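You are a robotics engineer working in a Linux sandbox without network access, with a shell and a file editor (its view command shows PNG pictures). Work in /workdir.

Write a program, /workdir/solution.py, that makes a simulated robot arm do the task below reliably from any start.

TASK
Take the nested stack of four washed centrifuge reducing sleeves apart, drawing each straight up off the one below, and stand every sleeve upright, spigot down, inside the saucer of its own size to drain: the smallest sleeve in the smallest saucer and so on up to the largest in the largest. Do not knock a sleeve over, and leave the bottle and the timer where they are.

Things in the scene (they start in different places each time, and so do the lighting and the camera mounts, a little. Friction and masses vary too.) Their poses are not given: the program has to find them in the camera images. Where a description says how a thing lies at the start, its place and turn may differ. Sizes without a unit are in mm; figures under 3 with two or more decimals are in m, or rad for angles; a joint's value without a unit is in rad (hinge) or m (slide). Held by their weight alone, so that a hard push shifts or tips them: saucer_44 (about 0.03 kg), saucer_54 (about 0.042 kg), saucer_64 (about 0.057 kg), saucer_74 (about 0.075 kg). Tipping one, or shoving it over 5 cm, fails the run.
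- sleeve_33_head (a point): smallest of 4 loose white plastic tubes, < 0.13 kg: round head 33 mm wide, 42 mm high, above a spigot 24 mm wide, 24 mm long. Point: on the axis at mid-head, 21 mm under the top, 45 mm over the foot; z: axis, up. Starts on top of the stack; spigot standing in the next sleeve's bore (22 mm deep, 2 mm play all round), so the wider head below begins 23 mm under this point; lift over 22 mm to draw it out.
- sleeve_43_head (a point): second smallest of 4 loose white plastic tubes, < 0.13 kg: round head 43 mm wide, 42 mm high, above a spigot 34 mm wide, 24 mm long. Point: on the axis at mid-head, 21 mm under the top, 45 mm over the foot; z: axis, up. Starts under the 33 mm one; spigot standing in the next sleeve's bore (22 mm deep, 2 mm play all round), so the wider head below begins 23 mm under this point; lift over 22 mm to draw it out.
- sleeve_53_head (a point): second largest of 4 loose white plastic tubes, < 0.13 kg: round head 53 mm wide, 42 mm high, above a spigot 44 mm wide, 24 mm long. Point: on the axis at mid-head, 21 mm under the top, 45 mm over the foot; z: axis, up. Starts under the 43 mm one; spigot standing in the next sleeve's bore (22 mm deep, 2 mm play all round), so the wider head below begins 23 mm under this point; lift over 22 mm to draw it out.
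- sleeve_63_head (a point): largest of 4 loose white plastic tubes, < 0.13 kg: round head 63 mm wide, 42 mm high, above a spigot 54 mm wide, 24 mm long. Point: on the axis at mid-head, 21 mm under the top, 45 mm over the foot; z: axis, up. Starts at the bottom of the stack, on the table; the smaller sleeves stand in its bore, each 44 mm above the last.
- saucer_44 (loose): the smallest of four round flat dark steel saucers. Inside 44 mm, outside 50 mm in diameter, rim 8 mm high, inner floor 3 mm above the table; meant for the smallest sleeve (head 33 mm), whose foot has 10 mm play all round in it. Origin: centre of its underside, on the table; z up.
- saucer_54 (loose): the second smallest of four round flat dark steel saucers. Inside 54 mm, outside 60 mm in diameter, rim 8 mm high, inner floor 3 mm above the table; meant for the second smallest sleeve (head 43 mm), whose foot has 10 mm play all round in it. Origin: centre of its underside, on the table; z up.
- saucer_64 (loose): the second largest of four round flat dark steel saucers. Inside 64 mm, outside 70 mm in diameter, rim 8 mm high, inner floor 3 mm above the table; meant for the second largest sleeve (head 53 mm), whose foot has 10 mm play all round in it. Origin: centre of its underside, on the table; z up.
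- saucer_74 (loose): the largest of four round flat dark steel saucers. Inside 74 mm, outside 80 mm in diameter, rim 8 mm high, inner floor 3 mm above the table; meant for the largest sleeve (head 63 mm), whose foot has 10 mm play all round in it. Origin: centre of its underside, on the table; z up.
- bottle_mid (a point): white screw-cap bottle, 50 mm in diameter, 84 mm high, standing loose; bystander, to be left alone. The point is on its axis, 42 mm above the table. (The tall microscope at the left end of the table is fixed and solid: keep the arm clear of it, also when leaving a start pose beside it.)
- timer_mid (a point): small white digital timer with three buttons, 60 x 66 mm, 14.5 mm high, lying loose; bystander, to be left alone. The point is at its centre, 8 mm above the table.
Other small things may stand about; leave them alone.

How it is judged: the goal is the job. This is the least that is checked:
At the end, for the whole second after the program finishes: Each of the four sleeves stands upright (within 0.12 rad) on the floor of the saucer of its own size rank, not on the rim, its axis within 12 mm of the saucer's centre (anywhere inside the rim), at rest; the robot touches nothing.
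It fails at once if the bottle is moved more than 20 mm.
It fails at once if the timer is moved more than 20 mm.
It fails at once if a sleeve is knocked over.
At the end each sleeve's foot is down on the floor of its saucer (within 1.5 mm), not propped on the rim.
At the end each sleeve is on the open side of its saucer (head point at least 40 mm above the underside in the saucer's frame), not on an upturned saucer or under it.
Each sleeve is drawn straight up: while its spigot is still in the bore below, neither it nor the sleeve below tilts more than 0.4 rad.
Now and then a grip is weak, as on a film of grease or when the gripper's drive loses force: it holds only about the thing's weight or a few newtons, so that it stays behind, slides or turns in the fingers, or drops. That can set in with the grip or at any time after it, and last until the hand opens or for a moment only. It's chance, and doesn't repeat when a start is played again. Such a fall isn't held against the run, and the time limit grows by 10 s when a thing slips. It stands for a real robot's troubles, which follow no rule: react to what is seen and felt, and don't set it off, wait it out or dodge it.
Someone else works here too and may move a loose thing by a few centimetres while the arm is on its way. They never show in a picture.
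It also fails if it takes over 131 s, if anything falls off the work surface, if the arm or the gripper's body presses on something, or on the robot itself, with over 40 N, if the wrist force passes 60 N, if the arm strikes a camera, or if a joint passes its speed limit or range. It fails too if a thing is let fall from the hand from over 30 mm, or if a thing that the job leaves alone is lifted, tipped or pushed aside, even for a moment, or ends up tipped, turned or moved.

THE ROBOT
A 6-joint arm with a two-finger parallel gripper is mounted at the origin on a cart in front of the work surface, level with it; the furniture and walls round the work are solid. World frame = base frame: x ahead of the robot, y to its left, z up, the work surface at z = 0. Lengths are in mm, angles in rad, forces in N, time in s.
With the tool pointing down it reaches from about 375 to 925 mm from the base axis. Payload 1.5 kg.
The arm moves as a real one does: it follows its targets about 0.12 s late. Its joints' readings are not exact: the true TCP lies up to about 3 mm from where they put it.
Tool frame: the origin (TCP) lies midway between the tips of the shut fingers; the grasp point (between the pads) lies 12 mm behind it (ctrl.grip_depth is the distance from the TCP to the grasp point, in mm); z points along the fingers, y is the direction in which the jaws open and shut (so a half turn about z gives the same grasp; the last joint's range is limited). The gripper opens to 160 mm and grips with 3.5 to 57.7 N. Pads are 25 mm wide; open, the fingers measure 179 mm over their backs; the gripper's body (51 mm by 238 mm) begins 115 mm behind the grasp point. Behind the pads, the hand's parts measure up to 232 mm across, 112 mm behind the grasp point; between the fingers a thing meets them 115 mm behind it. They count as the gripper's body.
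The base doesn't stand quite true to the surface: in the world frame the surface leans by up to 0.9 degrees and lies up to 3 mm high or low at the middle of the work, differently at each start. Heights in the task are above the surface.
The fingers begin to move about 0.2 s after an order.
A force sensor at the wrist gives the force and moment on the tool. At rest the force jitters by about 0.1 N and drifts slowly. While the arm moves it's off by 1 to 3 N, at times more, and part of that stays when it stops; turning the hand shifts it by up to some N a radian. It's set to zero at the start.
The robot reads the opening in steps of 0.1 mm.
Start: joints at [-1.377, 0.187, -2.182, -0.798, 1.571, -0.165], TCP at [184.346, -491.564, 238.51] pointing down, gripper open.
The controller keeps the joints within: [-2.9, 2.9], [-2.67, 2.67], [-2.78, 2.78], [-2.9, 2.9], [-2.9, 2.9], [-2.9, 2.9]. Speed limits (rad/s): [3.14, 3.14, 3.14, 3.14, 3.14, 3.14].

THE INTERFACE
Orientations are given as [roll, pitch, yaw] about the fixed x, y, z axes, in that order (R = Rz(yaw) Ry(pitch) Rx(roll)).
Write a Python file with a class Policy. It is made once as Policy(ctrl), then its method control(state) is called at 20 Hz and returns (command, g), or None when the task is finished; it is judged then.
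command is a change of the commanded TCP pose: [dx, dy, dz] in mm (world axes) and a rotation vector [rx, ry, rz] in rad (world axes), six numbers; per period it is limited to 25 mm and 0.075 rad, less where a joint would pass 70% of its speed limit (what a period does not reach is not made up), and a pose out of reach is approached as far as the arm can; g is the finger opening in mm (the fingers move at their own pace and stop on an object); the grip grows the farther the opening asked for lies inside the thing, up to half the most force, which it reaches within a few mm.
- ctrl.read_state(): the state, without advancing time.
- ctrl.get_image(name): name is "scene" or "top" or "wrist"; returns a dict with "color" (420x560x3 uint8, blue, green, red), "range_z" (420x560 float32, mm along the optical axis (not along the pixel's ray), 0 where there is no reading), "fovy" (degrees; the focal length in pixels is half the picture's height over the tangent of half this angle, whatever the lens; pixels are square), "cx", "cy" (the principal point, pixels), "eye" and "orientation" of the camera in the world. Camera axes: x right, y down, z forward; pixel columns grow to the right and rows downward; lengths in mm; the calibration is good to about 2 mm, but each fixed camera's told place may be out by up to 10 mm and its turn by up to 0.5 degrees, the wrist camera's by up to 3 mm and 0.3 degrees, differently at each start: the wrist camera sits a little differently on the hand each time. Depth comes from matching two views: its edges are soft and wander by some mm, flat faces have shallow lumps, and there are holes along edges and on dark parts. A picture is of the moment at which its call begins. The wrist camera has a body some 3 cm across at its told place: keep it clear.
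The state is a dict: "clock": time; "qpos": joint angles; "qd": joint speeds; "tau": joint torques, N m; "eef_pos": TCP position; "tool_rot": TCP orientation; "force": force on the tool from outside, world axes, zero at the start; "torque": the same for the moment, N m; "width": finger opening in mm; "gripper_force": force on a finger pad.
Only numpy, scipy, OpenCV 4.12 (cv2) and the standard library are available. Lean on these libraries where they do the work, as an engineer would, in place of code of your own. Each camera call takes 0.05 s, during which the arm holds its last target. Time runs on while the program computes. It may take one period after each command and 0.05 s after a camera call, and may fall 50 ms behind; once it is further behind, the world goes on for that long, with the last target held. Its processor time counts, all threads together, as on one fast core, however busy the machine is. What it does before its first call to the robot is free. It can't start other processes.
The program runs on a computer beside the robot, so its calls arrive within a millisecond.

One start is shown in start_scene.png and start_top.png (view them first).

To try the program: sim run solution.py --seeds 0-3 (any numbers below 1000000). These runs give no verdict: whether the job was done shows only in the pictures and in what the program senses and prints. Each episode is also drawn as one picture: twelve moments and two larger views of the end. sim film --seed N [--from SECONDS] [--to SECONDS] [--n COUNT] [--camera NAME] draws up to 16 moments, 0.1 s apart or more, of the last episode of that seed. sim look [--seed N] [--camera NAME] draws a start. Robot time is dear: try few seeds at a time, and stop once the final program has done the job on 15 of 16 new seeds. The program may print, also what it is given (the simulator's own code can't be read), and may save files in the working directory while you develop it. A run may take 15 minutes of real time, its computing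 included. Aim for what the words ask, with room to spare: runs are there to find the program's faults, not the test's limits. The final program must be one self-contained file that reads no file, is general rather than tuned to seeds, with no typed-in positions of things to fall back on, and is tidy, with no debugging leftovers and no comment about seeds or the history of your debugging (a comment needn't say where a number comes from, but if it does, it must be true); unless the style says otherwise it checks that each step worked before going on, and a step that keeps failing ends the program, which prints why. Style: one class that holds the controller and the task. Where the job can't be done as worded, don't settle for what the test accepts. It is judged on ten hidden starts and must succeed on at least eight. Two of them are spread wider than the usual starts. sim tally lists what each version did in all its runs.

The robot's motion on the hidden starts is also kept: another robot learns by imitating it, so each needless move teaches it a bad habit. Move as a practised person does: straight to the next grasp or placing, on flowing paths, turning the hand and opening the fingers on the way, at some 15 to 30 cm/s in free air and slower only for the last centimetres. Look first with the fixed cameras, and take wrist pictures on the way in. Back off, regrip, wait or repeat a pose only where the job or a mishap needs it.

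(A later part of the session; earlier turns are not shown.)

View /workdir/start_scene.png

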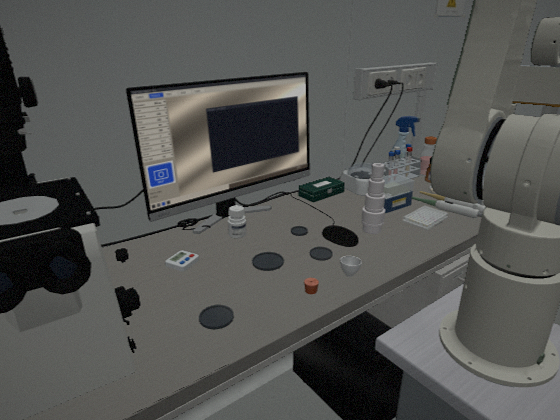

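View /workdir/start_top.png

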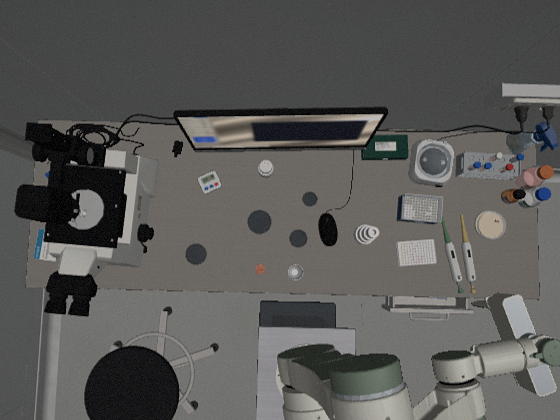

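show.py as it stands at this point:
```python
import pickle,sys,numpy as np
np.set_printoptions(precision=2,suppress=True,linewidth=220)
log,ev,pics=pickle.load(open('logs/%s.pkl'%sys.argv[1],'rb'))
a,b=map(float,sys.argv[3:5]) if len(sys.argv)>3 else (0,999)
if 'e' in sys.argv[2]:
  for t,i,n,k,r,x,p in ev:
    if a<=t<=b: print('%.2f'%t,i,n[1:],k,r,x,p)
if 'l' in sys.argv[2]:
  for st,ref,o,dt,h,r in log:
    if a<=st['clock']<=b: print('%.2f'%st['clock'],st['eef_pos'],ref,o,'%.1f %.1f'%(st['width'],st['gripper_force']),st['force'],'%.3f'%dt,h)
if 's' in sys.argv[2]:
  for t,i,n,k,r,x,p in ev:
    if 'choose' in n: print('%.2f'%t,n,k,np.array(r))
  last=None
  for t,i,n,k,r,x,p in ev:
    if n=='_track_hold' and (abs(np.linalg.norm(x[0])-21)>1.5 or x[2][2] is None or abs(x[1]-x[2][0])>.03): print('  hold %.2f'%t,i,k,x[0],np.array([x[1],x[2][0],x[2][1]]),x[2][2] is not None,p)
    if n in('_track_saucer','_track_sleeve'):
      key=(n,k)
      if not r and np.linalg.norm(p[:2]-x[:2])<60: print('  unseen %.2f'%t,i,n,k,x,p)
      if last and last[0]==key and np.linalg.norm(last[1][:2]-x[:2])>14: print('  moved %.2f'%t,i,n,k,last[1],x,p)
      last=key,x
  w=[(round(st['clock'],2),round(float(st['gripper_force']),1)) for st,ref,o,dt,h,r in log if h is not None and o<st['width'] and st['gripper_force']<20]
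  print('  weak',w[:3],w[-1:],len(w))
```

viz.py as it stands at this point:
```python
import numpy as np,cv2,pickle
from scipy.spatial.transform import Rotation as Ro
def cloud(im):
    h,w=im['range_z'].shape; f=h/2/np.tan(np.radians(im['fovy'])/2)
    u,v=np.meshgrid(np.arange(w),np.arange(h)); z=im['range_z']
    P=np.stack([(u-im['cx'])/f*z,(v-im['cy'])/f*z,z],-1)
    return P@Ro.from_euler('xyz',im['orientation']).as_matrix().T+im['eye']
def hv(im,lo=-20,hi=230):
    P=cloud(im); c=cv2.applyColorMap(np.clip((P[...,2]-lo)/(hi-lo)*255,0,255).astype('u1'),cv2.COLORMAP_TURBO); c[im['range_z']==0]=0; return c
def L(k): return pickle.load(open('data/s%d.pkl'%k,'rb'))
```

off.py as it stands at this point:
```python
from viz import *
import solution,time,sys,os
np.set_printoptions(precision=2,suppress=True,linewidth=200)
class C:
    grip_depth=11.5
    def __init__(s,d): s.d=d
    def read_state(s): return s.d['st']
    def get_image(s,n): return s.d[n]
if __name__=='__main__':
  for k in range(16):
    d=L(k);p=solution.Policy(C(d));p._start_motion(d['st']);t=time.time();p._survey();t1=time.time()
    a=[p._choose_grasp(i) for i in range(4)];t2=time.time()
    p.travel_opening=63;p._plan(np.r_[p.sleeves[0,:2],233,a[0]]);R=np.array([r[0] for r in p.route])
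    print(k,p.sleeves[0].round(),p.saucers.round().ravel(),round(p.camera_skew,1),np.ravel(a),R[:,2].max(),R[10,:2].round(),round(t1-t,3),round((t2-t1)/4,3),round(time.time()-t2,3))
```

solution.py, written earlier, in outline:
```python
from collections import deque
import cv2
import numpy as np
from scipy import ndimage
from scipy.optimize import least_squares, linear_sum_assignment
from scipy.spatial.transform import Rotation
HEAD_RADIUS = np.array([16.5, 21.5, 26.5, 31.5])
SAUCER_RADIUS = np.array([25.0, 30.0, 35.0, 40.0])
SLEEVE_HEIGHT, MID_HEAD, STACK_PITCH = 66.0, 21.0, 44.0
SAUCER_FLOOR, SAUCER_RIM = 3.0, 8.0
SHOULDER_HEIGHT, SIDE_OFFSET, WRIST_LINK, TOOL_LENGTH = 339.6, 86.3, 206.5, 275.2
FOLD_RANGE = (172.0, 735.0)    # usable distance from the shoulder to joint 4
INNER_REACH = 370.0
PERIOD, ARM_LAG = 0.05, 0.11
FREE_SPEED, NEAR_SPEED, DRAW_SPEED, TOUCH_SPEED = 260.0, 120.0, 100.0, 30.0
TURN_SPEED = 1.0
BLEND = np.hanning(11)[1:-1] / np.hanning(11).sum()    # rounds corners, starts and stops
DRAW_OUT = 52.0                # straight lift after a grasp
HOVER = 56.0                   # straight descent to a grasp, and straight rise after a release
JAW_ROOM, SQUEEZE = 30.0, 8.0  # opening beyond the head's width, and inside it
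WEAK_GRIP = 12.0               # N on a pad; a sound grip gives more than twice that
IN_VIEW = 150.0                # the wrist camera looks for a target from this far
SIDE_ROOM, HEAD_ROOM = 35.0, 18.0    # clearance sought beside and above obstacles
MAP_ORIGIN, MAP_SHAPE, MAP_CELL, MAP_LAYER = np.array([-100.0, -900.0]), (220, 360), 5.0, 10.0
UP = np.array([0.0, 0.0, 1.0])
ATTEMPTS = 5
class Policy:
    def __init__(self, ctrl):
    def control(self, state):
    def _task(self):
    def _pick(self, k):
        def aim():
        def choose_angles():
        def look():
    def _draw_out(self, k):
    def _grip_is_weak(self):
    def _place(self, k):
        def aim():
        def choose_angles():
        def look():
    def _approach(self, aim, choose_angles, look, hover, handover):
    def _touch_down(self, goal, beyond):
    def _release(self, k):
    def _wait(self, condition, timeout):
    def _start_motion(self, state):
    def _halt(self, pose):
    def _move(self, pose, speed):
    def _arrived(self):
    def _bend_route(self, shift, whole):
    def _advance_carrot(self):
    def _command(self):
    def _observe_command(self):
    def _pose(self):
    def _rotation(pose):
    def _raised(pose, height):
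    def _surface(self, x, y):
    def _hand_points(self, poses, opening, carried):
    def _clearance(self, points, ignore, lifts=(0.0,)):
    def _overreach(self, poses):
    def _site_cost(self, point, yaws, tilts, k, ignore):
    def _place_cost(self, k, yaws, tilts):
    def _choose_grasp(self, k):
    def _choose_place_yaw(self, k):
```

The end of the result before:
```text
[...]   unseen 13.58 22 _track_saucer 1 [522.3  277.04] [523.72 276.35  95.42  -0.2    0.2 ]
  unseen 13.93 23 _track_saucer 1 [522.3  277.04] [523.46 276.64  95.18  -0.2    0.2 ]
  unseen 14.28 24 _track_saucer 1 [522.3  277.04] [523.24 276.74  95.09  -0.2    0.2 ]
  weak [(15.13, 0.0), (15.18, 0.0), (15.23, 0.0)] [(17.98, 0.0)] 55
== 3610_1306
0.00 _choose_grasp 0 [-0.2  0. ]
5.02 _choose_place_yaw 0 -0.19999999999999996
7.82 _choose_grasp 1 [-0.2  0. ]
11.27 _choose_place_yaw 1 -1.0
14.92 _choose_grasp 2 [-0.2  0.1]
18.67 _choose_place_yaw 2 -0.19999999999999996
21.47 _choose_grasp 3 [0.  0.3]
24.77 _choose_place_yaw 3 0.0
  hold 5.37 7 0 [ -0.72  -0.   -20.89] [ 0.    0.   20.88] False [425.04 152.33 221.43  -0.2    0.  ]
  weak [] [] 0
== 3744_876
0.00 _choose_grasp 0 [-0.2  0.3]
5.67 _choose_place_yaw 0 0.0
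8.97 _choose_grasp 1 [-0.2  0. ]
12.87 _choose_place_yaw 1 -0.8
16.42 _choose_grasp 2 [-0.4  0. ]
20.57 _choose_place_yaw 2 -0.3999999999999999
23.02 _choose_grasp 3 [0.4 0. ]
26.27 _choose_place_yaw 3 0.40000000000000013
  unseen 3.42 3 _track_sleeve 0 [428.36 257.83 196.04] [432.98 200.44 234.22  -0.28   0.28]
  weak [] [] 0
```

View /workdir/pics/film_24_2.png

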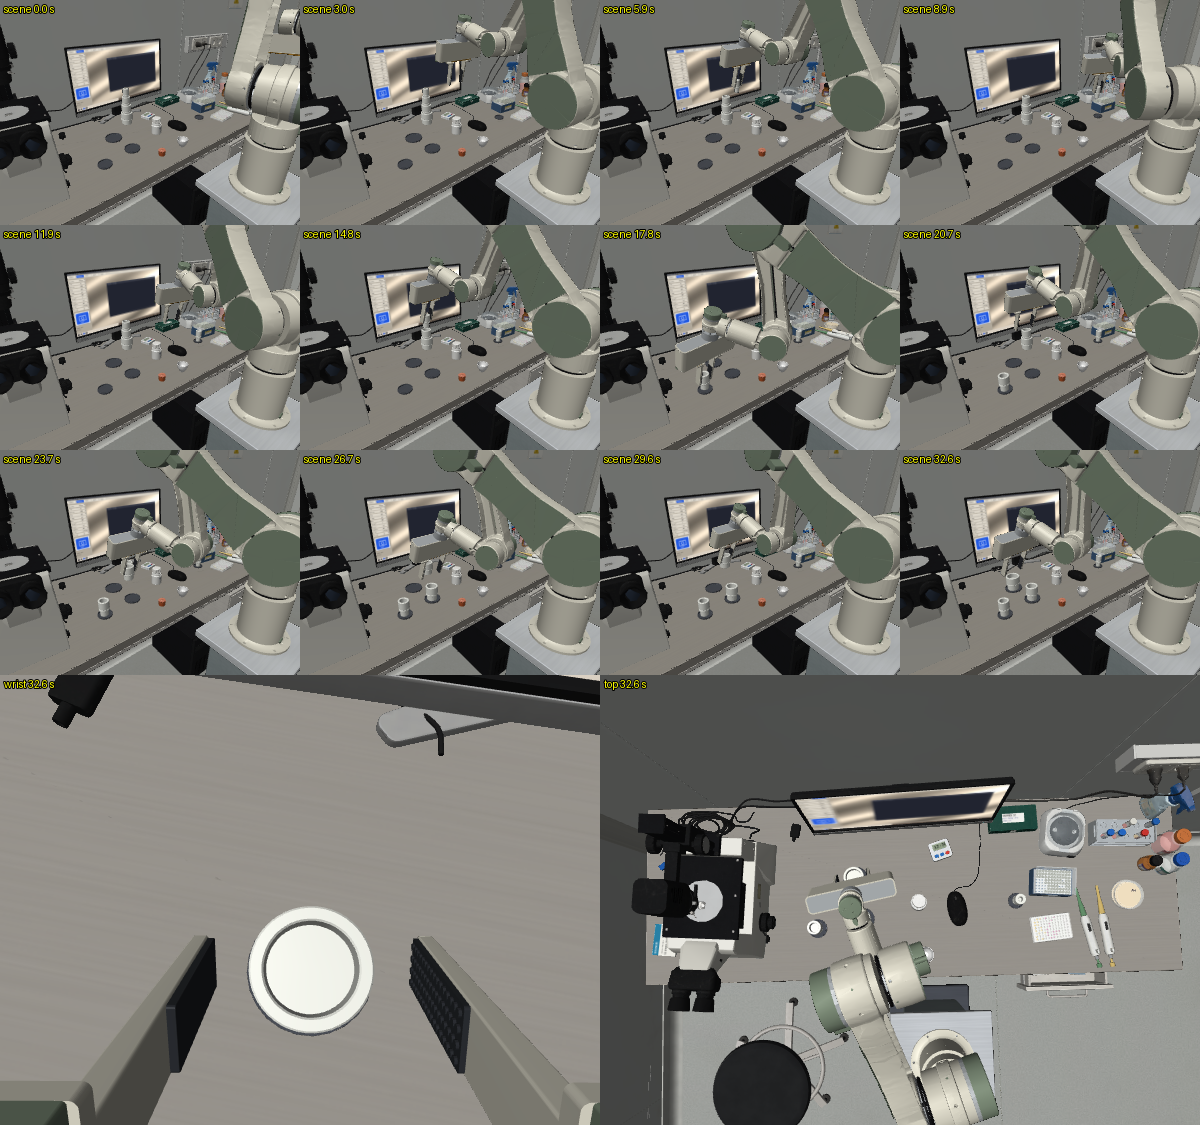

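```bash
cd /workdir; python3 show.py 3797_1297 l 5.3 8.6 | cut -c1-75 | awk 'NR%3==0'; python3 show.py 3797_1297 e 4 9 | grep saucer; python3 show.py 3797_1297 e 13 16 | grep saucer
cat > mont.py <<'E'
import sys
from viz import *
ims=[]
for a in sys.argv[1:]:
    k,i=a.split('/');n,st,im=pickle.load(open('logs/%s/%s.pkl'%(k,i),'rb'));c=im['color'].copy();cv2.putText(c,a+' %.2f'%st['clock'],(0,15),0,.5,(0,255,255));ims.append(c)
while len(ims)%3: ims.append(ims[0]*0)
cv2.imwrite('m.png',np.vstack([np.hstack(ims[i:i+3]) for i in range(0,len(ims),3)]))
E
python3 mont.py 4110_1028/{18,19,20,21} 3797_1297/{15,31} 3867_1288/{12,13,45}; python3 show.py 4018_1074 l 17.3 20 | cut -c1-130;python3 show.py 4018_1074 l 27.3 29.5 | cut -c1-130
```

View /workdir/m.png

```text
5.45 [526.16  26.76 204.48] [537.65  21.96 200.18  -0.2    0.  ] 25.0 32.1 
5.60 [539.11  22.21 192.76] [554.65  15.15 167.63  -0.2    0.  ] 25.0 32.1 
5.80 [554.44  15.99 157.84] [571.17   8.57 135.64  -0.2    0.  ] 25.0 32.1 
5.95 [569.95   8.98 125.98] [584.97   3.1  109.2   -0.2    0.  ] 25.0 32.1 
6.15 [584.1    3.63  97.36] [592.94  -0.04  98.16  -0.2    0.  ] 25.0 32.1 
6.30 [590.57   0.07  84.68] [594.64  -0.71 108.65  -0.2    0.  ] 25.0 32.1 
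6.50 [594.46  -1.11  96.23] [594.67  -0.72 126.49  -0.2    0.  ] 25.0 32.1 
6.65 [595.75  -1.21 115.41] [594.67  -0.72 144.49  -0.2    0.  ] 25.0 32.1 
6.85 [594.74  -1.34 133.09] [594.67  -0.72 162.49  -0.2    0.  ] 25.0 32.1 
7.00 [594.35  -1.16 149.62] [594.67  -0.72 180.49  -0.2    0.  ] 25.0 32.1 
7.20 [593.93  -1.28 167.75] [594.67  -0.72 198.49  -0.2    0.  ] 25.0 32.1 
7.35 [593.94  -1.16 184.77] [594.76  -0.55 213.96  -0.2    0.  ] 25.0 32.1 
7.55 [594.94  -1.29 201.59] [595.7    1.07 207.62  -0.2    0.  ] 25.0 32.1 
7.70 [598.7   -0.44 199.54] [597.71   4.45 174.78  -0.2    0.  ] 25.0 32.1 
7.90 [599.24   3.38 165.73] [599.87   7.95 138.76  -0.2    0.  ] 25.0 32.1 
8.05 [599.95   6.75 129.23] [601.72  10.81 109.22  -0.2    0.  ] 25.0 32.1 
8.25 [602.03  10.01  97.81] [602.53  12.36  91.42  -0.2    0.  ] 25.0 32.1 
8.40 [601.97  11.64  79.21] [602.39  12.63  78.2   -0.2    0.  ] 25.0 32.1 
8.60 [604.22  12.42  68.39] [602.29  12.64  62.6   -0.2    0.  ] 25.0 32.1 
4.90 7 track_saucer 0 True [593.96  -0.76] [466.24  58.09 224.36  -0.2    0.  ]
5.25 8 track_saucer 0 True [593.57  -0.58] [514.86  31.51 214.81  -0.2   -0.  ]
5.60 9 track_saucer 0 True [593.5   -0.49] [539.02  22.22 204.26  -0.2    0.01]
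5.95 10 track_saucer 0 True [602.38  12.56] [569.97   8.97 137.48  -0.2   -0.  ]
6.30 11 track_saucer 0 True [601.66  12.77] [590.66   0.05  96.18  -0.2   -0.01]
6.65 12 track_saucer 0 True [601.66  12.83] [595.71  -1.2  126.91  -0.2    0.  ]
7.00 13 track_saucer 0 True [601.81  12.81] [594.36  -1.16 161.12  -0.2   -0.  ]
7.35 14 track_saucer 0 True [601.92  12.8 ] [593.97  -1.16 196.27  -0.2   -0.  ]
7.70 15 track_saucer 0 True [602.22  12.78] [598.59  -0.43 211.04  -0.2    0.01]
8.05 16 track_saucer 0 True [601.6   12.78] [599.97   6.74 140.73  -0.2   -0.  ]
8.40 17 track_saucer 0 True [601.48  12.79] [602.02  11.63  90.71  -0.2   -0.  ]
14.00 26 track_saucer 1 True [638.56 293.21] [549.12 179.16 144.21  -0.2    0.3 ]
14.35 27 track_saucer 1 True [638.16 292.62] [589.39 227.35 119.65  -0.2    0.29]
14.70 28 track_saucer 1 True [637.9  292.21] [599.37 236.78 149.1   -0.2    0.3 ]
15.05 29 track_saucer 1 True [637.98 292.32] [605.57 243.65 173.    -0.2    0.31]
15.40 30 track_saucer 1 True [637.83 292.18] [623.48 273.22 119.19  -0.2    0.3 ]
15.75 31 track_saucer 1 False [637.83 292.18] [637.01 292.26  81.25  -0.2    0.3 ]
17.32 [ 483.64 -156.37   76.38] [ 479.86 -156.01   87.24    0.      0.3 ] 45.0 52.4 29.3 [ 0.34 -0.5  -0.43] 0.001 None
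17.38 [ 483.62 -156.41   76.37] [ 479.86 -156.01   87.34    0.      0.3 ] 45.0 52.3 28.8 [-0.06 -0.56 -0.15] 0.001 2
17.43 [ 483.62 -156.41   76.37] [ 479.86 -156.01   87.78    0.      0.3 ] 45.0 52.3 28.8 [ 0.11 -0.82 -0.11] 0.001 2
17.48 [ 483.63 -156.41   76.37] [ 479.86 -156.01   88.88    0.      0.3 ] 45.0 52.3 28.8 [ 0.04 -0.59  0.05] 0.000 2
17.52 [ 483.63 -156.41   76.36] [ 479.86 -156.01   90.88    0.      0.3 ] 45.0 52.5 16.1 [ 0.12 -0.53 -0.08] 0.001 2
17.57 [ 483.57 -156.38   76.41] [ 479.86 -156.01   90.85    0.      0.3 ] 45.0 52.8 5.6 [ 0.38 -0.42 -0.9 ] 0.001 2
17.62 [ 483.43 -156.36   76.93] [ 479.86 -156.01   90.71    0.      0.3 ] 45.0 52.8 4.8 [ 0.07 -0.58 -1.59] 0.001 2
17.68 [ 483.69 -156.42   78.58] [ 479.86 -156.01   90.4     0.      0.3 ] 45.0 52.8 4.8 [-0.61 -0.7  -0.61] 0.001 2
17.73 [ 484.03 -156.53   79.84] [ 479.86 -156.01   89.86    0.      0.3 ] 45.0 52.8 4.8 [ 0.08 -0.37  0.09] 0.001 2
17.77 [ 483.94 -156.6    80.03] [ 479.86 -156.01   89.13    0.      0.3 ] 45.0 52.8 4.8 [ 0.25 -0.52 -0.34] 0.001 2
17.82 [ 483.88 -156.59   79.86] [ 479.86 -156.01   88.31    0.      0.3 ] 45.0 52.8 4.8 [ 0.22 -0.57  0.07] 0.001 2
17.88 [ 483.7  -156.48   79.35] [ 479.86 -156.01   87.54    0.      0.3 ] 45.0 52.8 4.8 [ 0.39 -0.78  0.29] 0.001 2
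17.93 [ 483.34 -156.29   78.36] [ 479.86 -156.01   86.93    0.      0.3 ] 45.0 52.8 4.8 [ 0.28 -1.22  0.12] 0.001 2
17.98 [ 483.05 -156.11   77.35] [ 479.86 -156.01   86.55    0.      0.3 ] 45.0 52.8 4.8 [ 0.4  -1.13  0.64] 0.001 2
18.02 [ 482.72 -155.89   76.26] [ 479.86 -156.01   86.35    0.      0.3 ] 45.0 52.8 4.8 [ 0.21 -0.63  0.43] 0.001 2
18.07 [ 482.53 -155.79   75.35] [ 479.86 -156.01   86.27    0.      0.3 ] 45.0 52.8 4.8 [-0.15 -0.79  0.05] 0.001 2
18.12 [ 482.56 -155.79   74.81] [ 479.86 -156.01   86.25    0.      0.3 ] 45.0 52.8 4.8 [-0.06 -0.69 -0.02] 0.001 2
18.18 [ 482.65 -155.8    74.57] [ 479.86 -156.01   86.24    0.      0.3 ] 45.0 52.8 4.8 [-0.2  -0.69 -0.03] 0.001 2
18.23 [ 482.75 -155.82   74.53] [ 479.86 -156.01   86.24    0.      0.3 ] 77.0 52.8 4.8 [-0.04 -0.56 -0.22] 0.001 2
18.27 [ 482.81 -155.86   74.54] [ 479.86 -156.01   86.24    0.      0.3 ] 77.0 52.8 4.8 [ 0.   -0.63 -0.53] 0.001 2
18.32 [ 482.89 -155.91   74.61] [ 479.86 -156.01   86.24    0.      0.3 ] 77.0 52.8 4.8 [ 0.23 -0.33 -0.54] 0.001 2
18.38 [ 482.94 -155.99   74.66] [ 479.86 -156.01   86.24    0.      0.3 ] 77.0 52.8 4.8 [ 0.1  -0.54 -0.54] 0.001 2
18.43 [ 482.99 -156.05   74.71] [ 479.86 -156.01   86.24    0.      0.3 ] 77.0 52.8 4.8 [ 0.1  -0.45 -0.43] 0.001 2
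18.48 [ 483.12 -156.15   74.86] [ 479.86 -156.01   86.24    0.      0.3 ] 77.0 57.2 0.0 [ 0.26 -0.52 -0.13] 0.001 2
18.52 [ 483.18 -156.18   74.91] [ 479.86 -156.02   86.26    0.      0.3 ] 45.0 65.3 0.0 [ 0.22 -0.54 -0.3 ] 0.023 None
18.62 [ 483.17 -156.22   74.91] [ 479.89 -156.04   86.34    0.      0.3 ] 45.0 75.5 0.0 [ 0.12 -0.55 -0.07] 0.000 None
18.68 [ 483.15 -156.21   74.89] [ 479.94 -156.09   86.49    0.      0.3 ] 45.0 76.5 0.0 [ 0.07 -0.6  -0.16] 0.001 None
18.73 [ 483.15 -156.22   74.89] [ 480.01 -156.15   86.69    0.      0.3 ] 45.0 76.8 0.0 [ 0.17 -0.48 -0.33] 0.001 None
18.77 [ 483.16 -156.24   74.94] [ 480.08 -156.22   86.91    0.      0.3 ] 45.0 77.0 0.0 [ 0.   -0.56 -0.52] 0.001 None
18.82 [ 483.3  -156.33   75.25] [ 480.15 -156.28   87.11    0.      0.3 ] 45.0 72.5 0.0 [-0.1  -0.38 -0.44] 0.001 None
18.88 [ 483.49 -156.44   75.61] [ 480.19 -156.32   87.26    0.      0.3 ] 45.0 64.4 0.0 [ 0.18 -0.45 -0.04] 0.001 None
18.93 [ 483.56 -156.49   75.82] [ 480.22 -156.34   87.33    0.      0.3 ] 45.0 55.0 0.0 [-0.34 -0.41 -0.34] 0.000 None
18.98 [ 483.5  -156.55   75.93] [ 480.23 -156.35   87.36    0.      0.3 ] 45.0 52.3 28.8 [-0.19 -0.58 -1.14] 0.001 None
19.02 [ 483.5  -156.54   76.05] [ 480.23 -156.35   87.45    0.      0.3 ] 45.0 52.3 28.8 [-0.3  -0.49 -0.86] 0.001 2
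19.07 [ 483.59 -156.56   76.23] [ 480.23 -156.35   87.89    0.      0.3 ] 45.0 52.3 28.8 [-0.08 -0.39 -0.58] 0.001 2
19.12 [ 483.59 -156.57   76.29] [ 480.23 -156.35   88.99    0.      0.3 ] 45.0 52.3 28.8 [ 0.13 -0.41 -0.83] 0.001 2
19.18 [ 483.53 -156.56   76.32] [ 480.23 -156.35   90.99    0.      0.3 ] 45.0 52.3 28.8 [-0.22 -0.63 -1.01] 0.001 2
19.23 [ 483.51 -156.56   76.58] [ 480.23 -156.35   93.99    0.      0.3 ] 45.0 52.3 28.8 [ 0.02 -0.69 -1.14] 0.001 2
19.27 [ 483.62 -156.65   77.45] [ 480.23 -156.35   97.89    0.      0.3 ] 45.0 52.3 28.8 [ 0.17 -0.19 -1.53] 0.001 2
19.32 [ 483.7  -156.73   79.22] [ 480.23 -156.35  102.45    0.      0.3 ] 45.0 52.3 28.8 [ 0.23 -0.37 -1.53] 0.001 2
19.38 [ 483.57 -156.64   81.97] [ 480.23 -156.35  107.36    0.      0.3 ] 45.0 52.3 28.8 [ 0.42 -0.73 -2.06] 0.001 2
19.43 [ 483.49 -156.52   85.77] [ 480.23 -156.35  112.36    0.      0.3 ] 45.0 52.3 28.8 [ 0.34 -0.43 -1.28] 0.001 2
19.48 [ 483.57 -156.45   90.45] [ 480.23 -156.35  117.36    0.      0.3 ] 45.0 52.3 28.8 [ 0.37 -0.47 -0.24] 0.001 2
19.52 [ 483.69 -156.48   95.54] [ 480.29 -156.2   122.31    0.      0.3 ] 45.0 52.3 28.8 [-0.47 -0.77 -0.89] 0.062 2
19.62 [ 484.6  -156.8   106.25] [ 480.61 -155.41  127.06    0.      0.3 ] 45.0 52.3 28.8 [-0.41 -0.44  1.32] 0.001 2
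19.68 [ 484.59 -156.78  108.8 ] [ 481.46 -153.3   131.37    0.      0.3 ] 45.0 52.3 28.8 [ 0.57 -0.44 -0.61] 0.001 2
19.73 [ 483.39 -156.22  110.76] [ 483.11 -149.21  135.01    0.      0.3 ] 45.0 52.3 28.8 [-0.19 -0.58 -3.03] 0.001 2
19.77 [ 483.77 -155.22  114.96] [ 485.7  -142.8   137.86    0.      0.3 ] 45.0 52.3 28.8 [-0.05 -0.52 -1.06] 0.001 2
19.82 [ 484.69 -153.61  119.62] [ 489.19 -134.13  139.91    0.      0.3 ] 45.0 52.3 28.8 [-0.35 -1.36  0.18] 0.001 2
19.88 [ 486.4  -150.2   123.88] [ 493.41 -123.68  141.33    0.      0.3 ] 45.0 52.3 28.8 [ 0.1  -1.66  0.35] 0.001 2
19.93 [ 488.55 -144.14  127.05] [ 498.06 -112.16  142.36    0.      0.3 ] 45.0 52.3 28.8 [-0.72 -2.58 -0.16] 0.001 2
19.98 [ 491.58 -135.73  129.11] [ 502.89 -100.21  143.22    0.      0.3 ] 45.0 52.3 28.8 [-0.76 -2.82 -0.17] 0.001 2
27.32 [ 480.23 -156.16   30.87] [ 480.57 -155.71   46.71   -1.2     0.  ] 55.0 62.7 8.3 [-0.22 -0.09 -1.08] 0.001 3
27.38 [ 479.97 -156.11   31.53] [ 480.57 -155.71   46.57   -1.2     0.  ] 55.0 62.7 7.7 [-0.62 -0.18 -1.56] 0.000 3
27.43 [ 480.47 -156.3    33.19] [ 480.57 -155.71   46.26   -1.2     0.  ] 55.0 62.7 7.6 [-0.34  0.28 -0.72] 0.001 3
27.48 [ 481.2  -156.62   34.54] [ 480.57 -155.71   45.72   -1.2     0.  ] 55.0 62.7 7.6 [0.38 0.06 0.01] 0.001 3
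27.52 [ 481.2  -156.71   34.8 ] [ 480.57 -155.71   44.99   -1.2     0.  ] 55.0 62.7 7.6 [ 0.01 -0.08  0.09] 0.001 3
27.57 [ 481.17 -156.65   34.71] [ 480.57 -155.71   44.17   -1.2     0.  ] 55.0 62.7 7.6 [ 0.41 -0.13  0.34] 0.001 3
27.62 [ 481.08 -156.53   34.39] [ 480.57 -155.71   43.4    -1.2     0.  ] 55.0 62.7 7.6 [ 0.41 -0.06  0.78] 0.001 3
27.68 [ 480.81 -156.37   33.54] [ 480.57 -155.71   42.79   -1.2     0.  ] 55.0 62.7 7.6 [0.37 0.07 0.72] 0.001 3
27.73 [ 480.51 -156.27   32.53] [ 480.57 -155.71   42.41   -1.2     0.  ] 55.0 62.7 7.6 [ 0.28 -0.39  0.62] 0.001 3
27.77 [ 480.31 -156.13   31.53] [ 480.57 -155.71   42.21   -1.2     0.  ] 55.0 62.7 7.6 [ 0.51 -0.09  0.52] 0.001 3
27.82 [ 480.   -156.     30.61] [ 480.57 -155.71   42.13   -1.2     0.  ] 55.0 62.7 7.6 [0.17 0.05 0.72] 0.001 3
27.88 [ 479.85 -155.91   30.  ] [ 480.57 -155.71   42.11   -1.2     0.  ] 55.0 62.7 7.6 [ 0.21 -0.23  0.56] 0.001 3
27.93 [ 479.83 -155.89   29.73] [ 480.57 -155.71   42.1    -1.2     0.  ] 55.0 62.7 7.6 [0.31 0.09 0.35] 0.001 3
27.98 [ 479.84 -155.91   29.65] [ 480.57 -155.71   42.1    -1.2     0.  ] 87.0 62.7 7.6 [0.09 0.12 0.6 ] 0.001 3
28.02 [ 479.83 -155.92   29.65] [ 480.57 -155.71   42.1    -1.2     0.  ] 87.0 62.7 7.6 [0.08 0.01 0.2 ] 0.001 3
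28.07 [ 479.83 -155.94   29.66] [ 480.57 -155.71   42.1    -1.2     0.  ] 87.0 62.7 7.6 [ 0.01 -0.04 -0.07] 0.001 3
28.12 [ 479.81 -155.96   29.65] [ 480.57 -155.71   42.1    -1.2     0.  ] 87.0 62.7 7.6 [ 0.18  0.13 -0.23] 0.001 3
28.18 [ 479.82 -155.97   29.66] [ 480.57 -155.71   42.1    -1.2     0.  ] 87.0 62.7 7.6 [ 0.04 -0.04 -0.37] 0.001 3
28.23 [ 479.91 -155.95   29.74] [ 480.57 -155.71   42.1    -1.2     0.  ] 87.0 67.1 0.0 [ 0.03 -0.23 -0.04] 0.001 3
28.27 [ 480.01 -155.91   29.79] [ 480.55 -155.72   42.12   -1.2     0.  ] 55.0 75.3 0.0 [ 0.08 -0.18  0.12] 0.026 None
28.38 [ 480.04 -155.76   29.78] [ 480.5  -155.76   42.2    -1.2     0.  ] 55.0 85.5 0.0 [-0.01 -0.16 -0.16] 0.001 None
28.43 [ 480.06 -155.73   29.79] [ 480.4  -155.82   42.34   -1.2     0.  ] 55.0 86.4 0.0 [ 0.1  -0.16 -0.02] 0.001 None
28.48 [ 480.05 -155.69   29.77] [ 480.26 -155.92   42.53   -1.2     0.  ] 55.0 86.8 0.0 [ 0.11 -0.04 -0.09] 0.001 None
28.52 [ 479.96 -155.67   29.78] [ 480.11 -156.02   42.75   -1.2     0.  ] 55.0 86.9 0.0 [-0.01 -0.08 -0.13] 0.000 None
28.57 [ 479.9  -155.64   29.93] [ 479.97 -156.12   42.94   -1.2     0.  ] 55.0 82.6 0.0 [ 0.09  0.05 -0.25] 0.001 None
28.62 [ 479.95 -155.64   30.27] [ 479.87 -156.18   43.08   -1.2     0.  ] 55.0 74.5 0.0 [ 0.14  0.03 -0.19] 0.001 None
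28.68 [ 480.   -155.68   30.66] [ 479.81 -156.22   43.16   -1.2     0.  ] 55.0 65.0 0.0 [-0.    0.02 -0.34] 0.001 None
28.73 [ 479.95 -155.62   30.94] [ 479.8  -156.23   43.18   -1.2     0.  ] 55.0 62.4 28.8 [ 0.11  0.17 -1.28] 0.001 None
28.77 [ 479.89 -155.59   31.16] [ 479.8  -156.23   43.27   -1.2     0.  ] 55.0 62.4 28.8 [-0.2  -0.06 -1.23] 0.001 3
28.82 [ 479.96 -155.64   31.39] [ 479.8  -156.23   43.71   -1.2     0.  ] 55.0 62.4 28.8 [-0.03 -0.13 -0.82] 0.001 3
28.88 [ 479.92 -155.64   31.44] [ 479.8  -156.23   44.81   -1.2     0.  ] 55.0 62.4 28.8 [ 0.08  0.13 -1.3 ] 0.001 3
28.93 [ 479.75 -155.71   31.47] [ 479.8  -156.23   46.81   -1.2     0.  ] 55.0 62.4 28.8 [-0.21 -0.13 -1.28] 0.001 3
28.98 [ 479.55 -155.77   31.76] [ 479.8  -156.23   49.81   -1.2     0.  ] 55.0 62.4 28.8 [-0.09 -0.07 -1.44] 0.001 3
29.02 [ 479.26 -155.76   32.58] [ 479.8  -156.23   53.71   -1.2     0.  ] 55.0 62.4 28.8 [ 0.31  0.   -1.97] 0.001 3
29.07 [ 479.   -155.76   34.25] [ 479.8  -156.23   58.27   -1.2     0.  ] 55.0 62.4 28.8 [-0.05 -0.29 -2.53] 0.001 3
29.12 [ 478.91 -155.8    37.03] [ 479.8  -156.23   63.18   -1.2     0.  ] 55.0 62.4 28.8 [ 0.12  0.01 -2.52] 0.001 3
29.18 [ 479.02 -155.91   40.91] [ 479.8  -156.23   68.18   -1.2     0.  ] 55.0 62.4 28.8 [-0.24 -0.14 -1.86] 0.001 3
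29.23 [ 479.3  -156.08   45.65] [ 479.8  -156.23   73.18   -1.2     0.  ] 55.0 62.4 28.8 [-0.5   0.03 -1.86] 0.001 3
29.27 [ 479.66 -156.27   50.89] [ 479.82 -156.07   78.16   -1.2     0.  ] 55.0 62.4 28.8 [-1.08  0.03 -1.35] 0.033 3
29.38 [ 480.87 -156.78   61.3 ] [ 479.92 -155.26   83.07   -1.2     0.  ] 55.0 62.4 28.8 [-0.64  0.21  0.69] 0.001 3
29.43 [ 481.1  -156.85   64.07] [ 480.18 -153.07   87.82   -1.19    0.  ] 55.0 62.4 28.8 [ 2.01 -0.12 -0.33] 0.001 3
29.48 [ 478.96 -156.19   66.02] [ 480.7  -148.82   92.25   -1.18    0.  ] 55.0 62.4 28.8 [-0.88 -0.3  -2.33] 0.001 3
```

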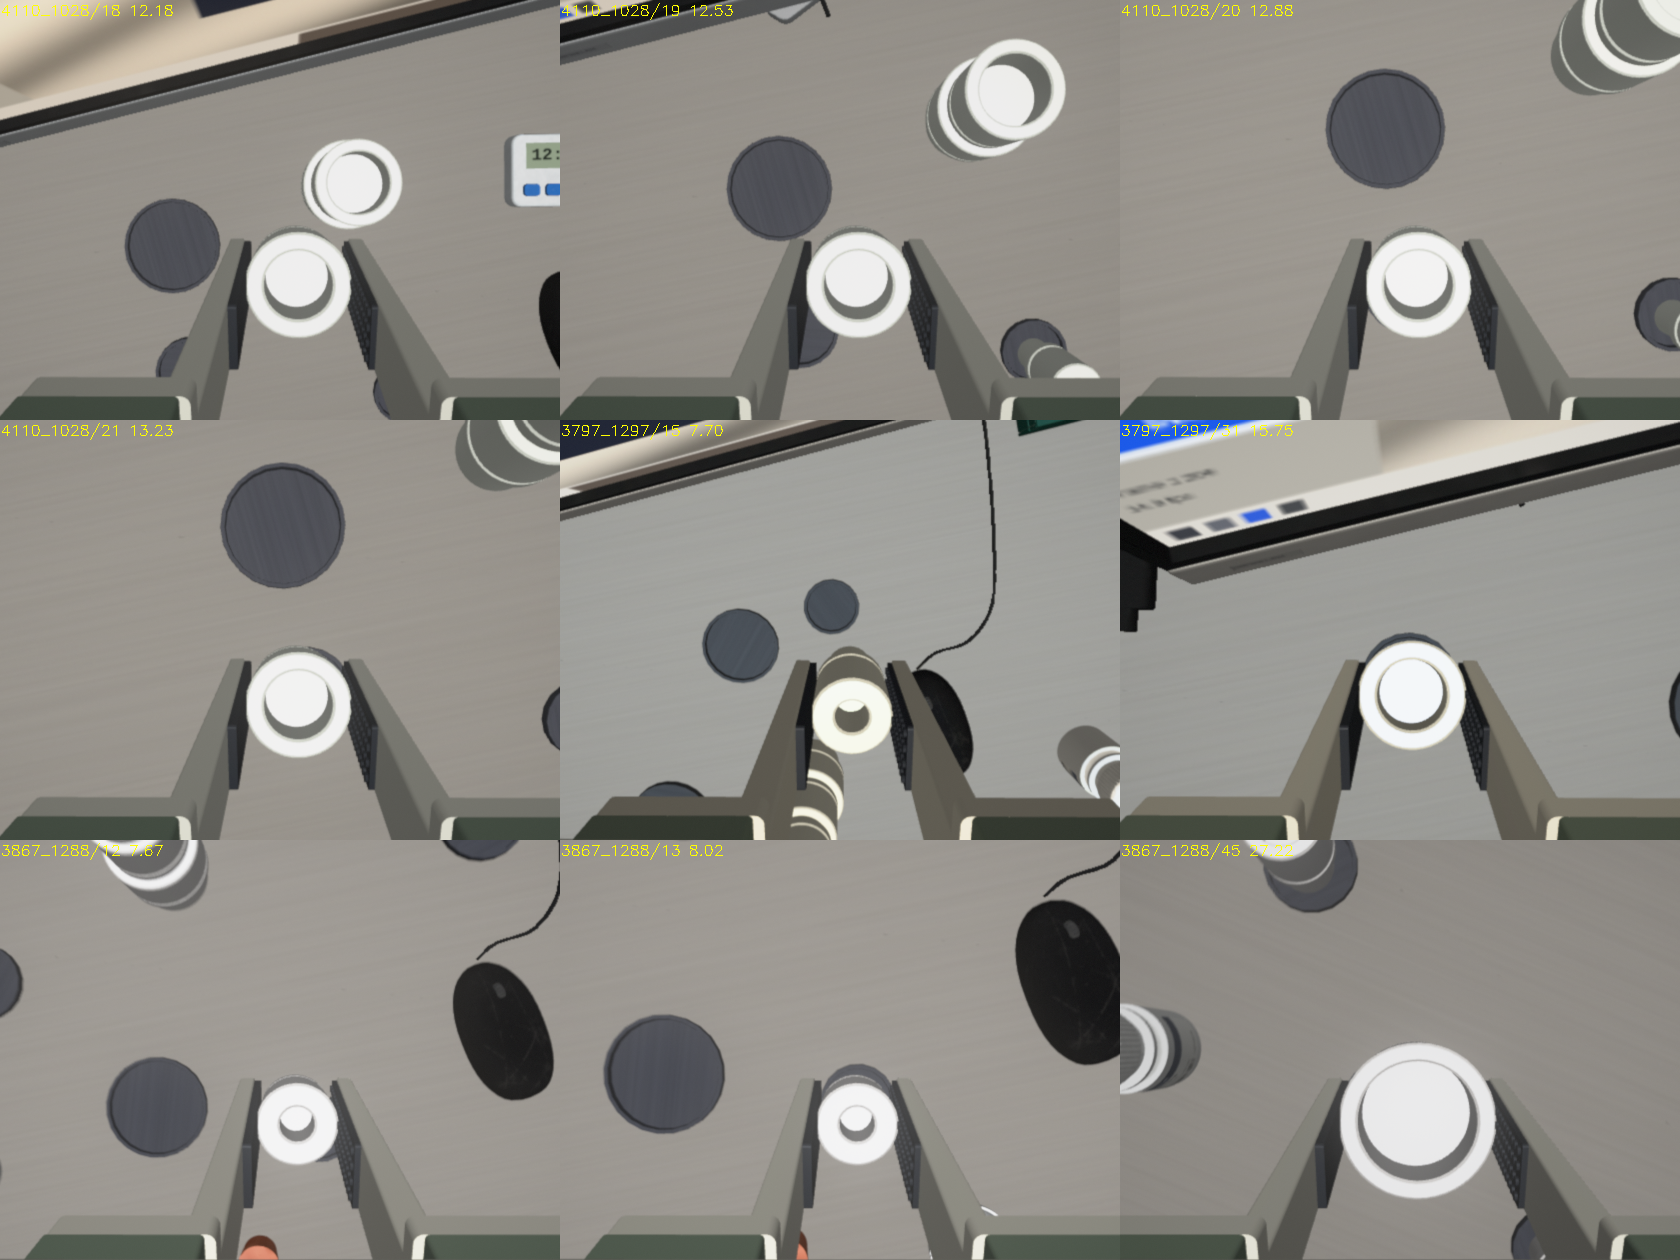

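```bash
cd /workdir; cat > an2.py <<'E'
from off import *
import glob
from solution import *
def P(k,i): return pickle.load(open('logs/%s/%s.pkl'%(k,i),'rb'))
img=np.zeros((700,1500,3),'u1')
for i,col in ((26,(255,255,255)),(27,(0,255,0))):
    n,st,im=P('4110_1028',i);q=st['qpos'];X=cloud(im)[im['range_z']>0]
    R4=Ro.from_euler('z',q[0])*Ro.from_euler('y',q[1]-q[2]+q[3]-np.pi/2)
    W=st['eef_pos']-Ro.from_euler('xyz',st['tool_rot']).apply([0,0,275.2])
    T=R4.inv().apply(X-W);T=T[(abs(T[:,0]+100)<240)&(abs(T[:,1])<220)&(T[:,2]>-150)&(T[:,2]<150)]
    img[(350-T[:,2]*1.5).astype(int),(520+T[:,0]*1.5).astype(int)]=col
    img[(350-T[:,1]*1.5).astype(int),(1270+T[:,0]*1.5).astype(int)]=col
for d in range(-300,150,50):
  for o in (520,1270): cv2.line(img,(int(o+d*1.5),0),(int(o+d*1.5),700),(0,0,255 if d==0 else 90))
  cv2.line(img,(0,int(350-d*1.5)),(1500,int(350-d*1.5)),(0,0,255 if d==0 else 90))
cv2.imwrite('m.png',img)
for k in range(16):
    d=L(k);p=solution.Policy(C(d));p._start_motion(d['st']);p._survey();pic=p._picture('scene')
    print(k,[None if (c:=p._locate_saucer(pic,j)) is None else (c-p.saucers[j]).round(1) for j in range(4)])
for f in sorted(glob.glob('logs/*.pkl')):
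    log,ev,_=pickle.load(open(f,'rb'));key=f[5:-4]
    n,st,im=P(key,0);p=solution.Policy(C({'st':st,'top':im,'wrist':P(key,1)[2]}));p._start_motion(st);p._survey()
    last={}
    for t,i,n,k,r,x,po in ev:
        if n=='_track_saucer' and r: last[k]=x
    first=[x for t,i,n,k,r,x,po in ev if n=='_track_sleeve' and r][0]
    print(key,(first[:2]-p.sleeves[0,:2]).round(1),[(last[k]-p.saucers[k]).round(1) for k in last],[(round(np.linalg.norm(x[:2]-last[k]),1).item(),x[2].round(1).item()) for t,i,n,k,r,x,po in ev if n=='_track_sleeve' and r and 67<x[2]<72])
E
python3 an2.py
```

View /workdir/m.png

```text
0 [array([ 15. , -14.5]), array([ 15.8, -14.2]), array([ 15.8, -18.1]), array([ 15.5, -15.4])]
1 [array([ -9.6, -10.1]), array([-9.4, -7.5]), array([-9.5, -7. ]), array([-9.9, -6.4])]
2 [array([ 9.5, -1.6]), array([ 8.2, -1.8]), array([ 9.8, -0.1]), None]
3 [array([ 1. , -5.5]), array([-1.2, -1.9]), array([ 2.3, -1.1]), array([ 4.9, -2.5])]
4 [array([-5.5, 15.9]), None, array([-5. , 15.8]), array([-9.5, 23.6])]
5 [array([-13.4,   8.1]), array([-12.9,   4.3]), array([-13.7,   5.1]), array([-14.6,   5.5])]
6 [array([ 8.5, 12.6]), array([ 9.2, 11.9]), array([ 9.8, 11.7]), array([ 9.8, 11.4])]
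7 [array([2.2, 3.4]), array([1.3, 1.9]), array([1.6, 2.8]), array([3.1, 1.8])]
8 [array([-12.2,   2.7]), array([-8.6,  0.1]), array([-3. ,  1.1]), None]
9 [array([-14.,   0.]), array([-15.5,   0.6]), array([-15.9,   3.8]), array([-14.6,  -0.1])]
10 [array([-7. ,  1.1]), array([-3.9, -0.6]), array([-6.6,  0.1]), array([-4.9,  0.7])]
11 [array([-2. , -8.8]), array([ -1.1, -12. ]), array([ -2.1, -10.4]), array([-2. , -9.1])]
12 [array([8.2, 0.7]), array([8., 1.]), array([7.7, 2.9]), array([7.3, 2.2])]
13 [array([-24.2,  -4.7]), array([-25.2,  -5.3]), array([-24.8,  -2.5]), array([-27.3,  -4.6])]
14 [array([-0.1,  1.2]), array([-2.1,  3.3]), array([-3.7,  2.3]), array([-4.3,  1.4])]
15 [array([-13.6,  -7.1]), array([-13. ,  -5.7]), array([-11.1,  -9. ]), array([-7.9, -9.2])]
3600_1263 [  6.5 -11.5] [array([-1.2, -5.4]), array([ 1.6, -7.4]), array([-2. , -6.9]), array([-1.4, -6. ])] [(1.8, 68.6), (0.5, 68.5), (0.6, 68.4), (0.9, 68.5)]
3610_1306 [ 4.1 -9.4] [array([-0.6, -7.5]), array([ 0.4, -6.2]), array([-0.5, -7.7]), array([-0.4, -8.6])] [(0.6, 68.8), (0.4, 68.7), (0.7, 68.6), (1.1, 68.7)]
3623_1287 [11.2 -2.1] [array([9.8, 3.4]), array([10. ,  3.3]), array([12. ,  2.1]), array([11.2,  4.7])] [(1.5, 68.7), (1.1, 68.5), (0.4, 68.6), (1.6, 68.5)]
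3744_876 [-6.9 -6.1] [array([-2.4, -4.1]), array([-1.1, -3.9]), array([-0.4, -4.1]), array([-3.1, -3.1])] [(1.1, 68.2), (0.6, 68.0), (0.7, 68.0), (0.2, 68.0)]
3797_1297 [0.4 5.9] [array([ 7.4, 21.8]), array([-2.5,  8. ]), array([-1.1,  8.8]), array([-2.2,  8.1])] [(0.7, 68.9), (0.9, 69.0), (1.2, 68.9), (1.1, 68.9)]
3827_1146 [ 1.5 -2.9] [array([-3.3,  4.1]), array([-3.8,  2.2]), array([-1.9,  2.6]), array([-3.1,  3.5])] [(0.9, 68.4), (1.0, 68.5), (0.7, 68.4), (1.1, 68.4)]
3867_1288 [-6.3  1.1] [array([-29.7, -12.2]), array([-12.7,  -1. ]), array([-10. ,  -0.2]), array([-12.7,  -1.8])] [(0.8, 69.0), (0.8, 69.1), (0.6, 69.1), (0.5, 69.1)]
3944_1019 [-0.7  3.8] [array([-1.5,  4.7]), array([-1.2,  5.6]), array([-1.4,  6.3]), array([-0.8,  5.6])] [(0.7, 68.7), (0.1, 68.5), (0.3, 68.6), (0.4, 68.6)]
4018_1074 [ 0.4 -5.8] [array([-1.4, -3.1]), array([-3.2, -4.6]), array([-2.5, -3.6]), array([-1.8, -2.9])] [(1.0, 68.7), (0.3, 68.5), (1.0, 68.6), (0.7, 68.5)]
4110_1028 [-16.6 -10.9] [array([-33.1, -32.9])] [(0.5, 68.7)]
```

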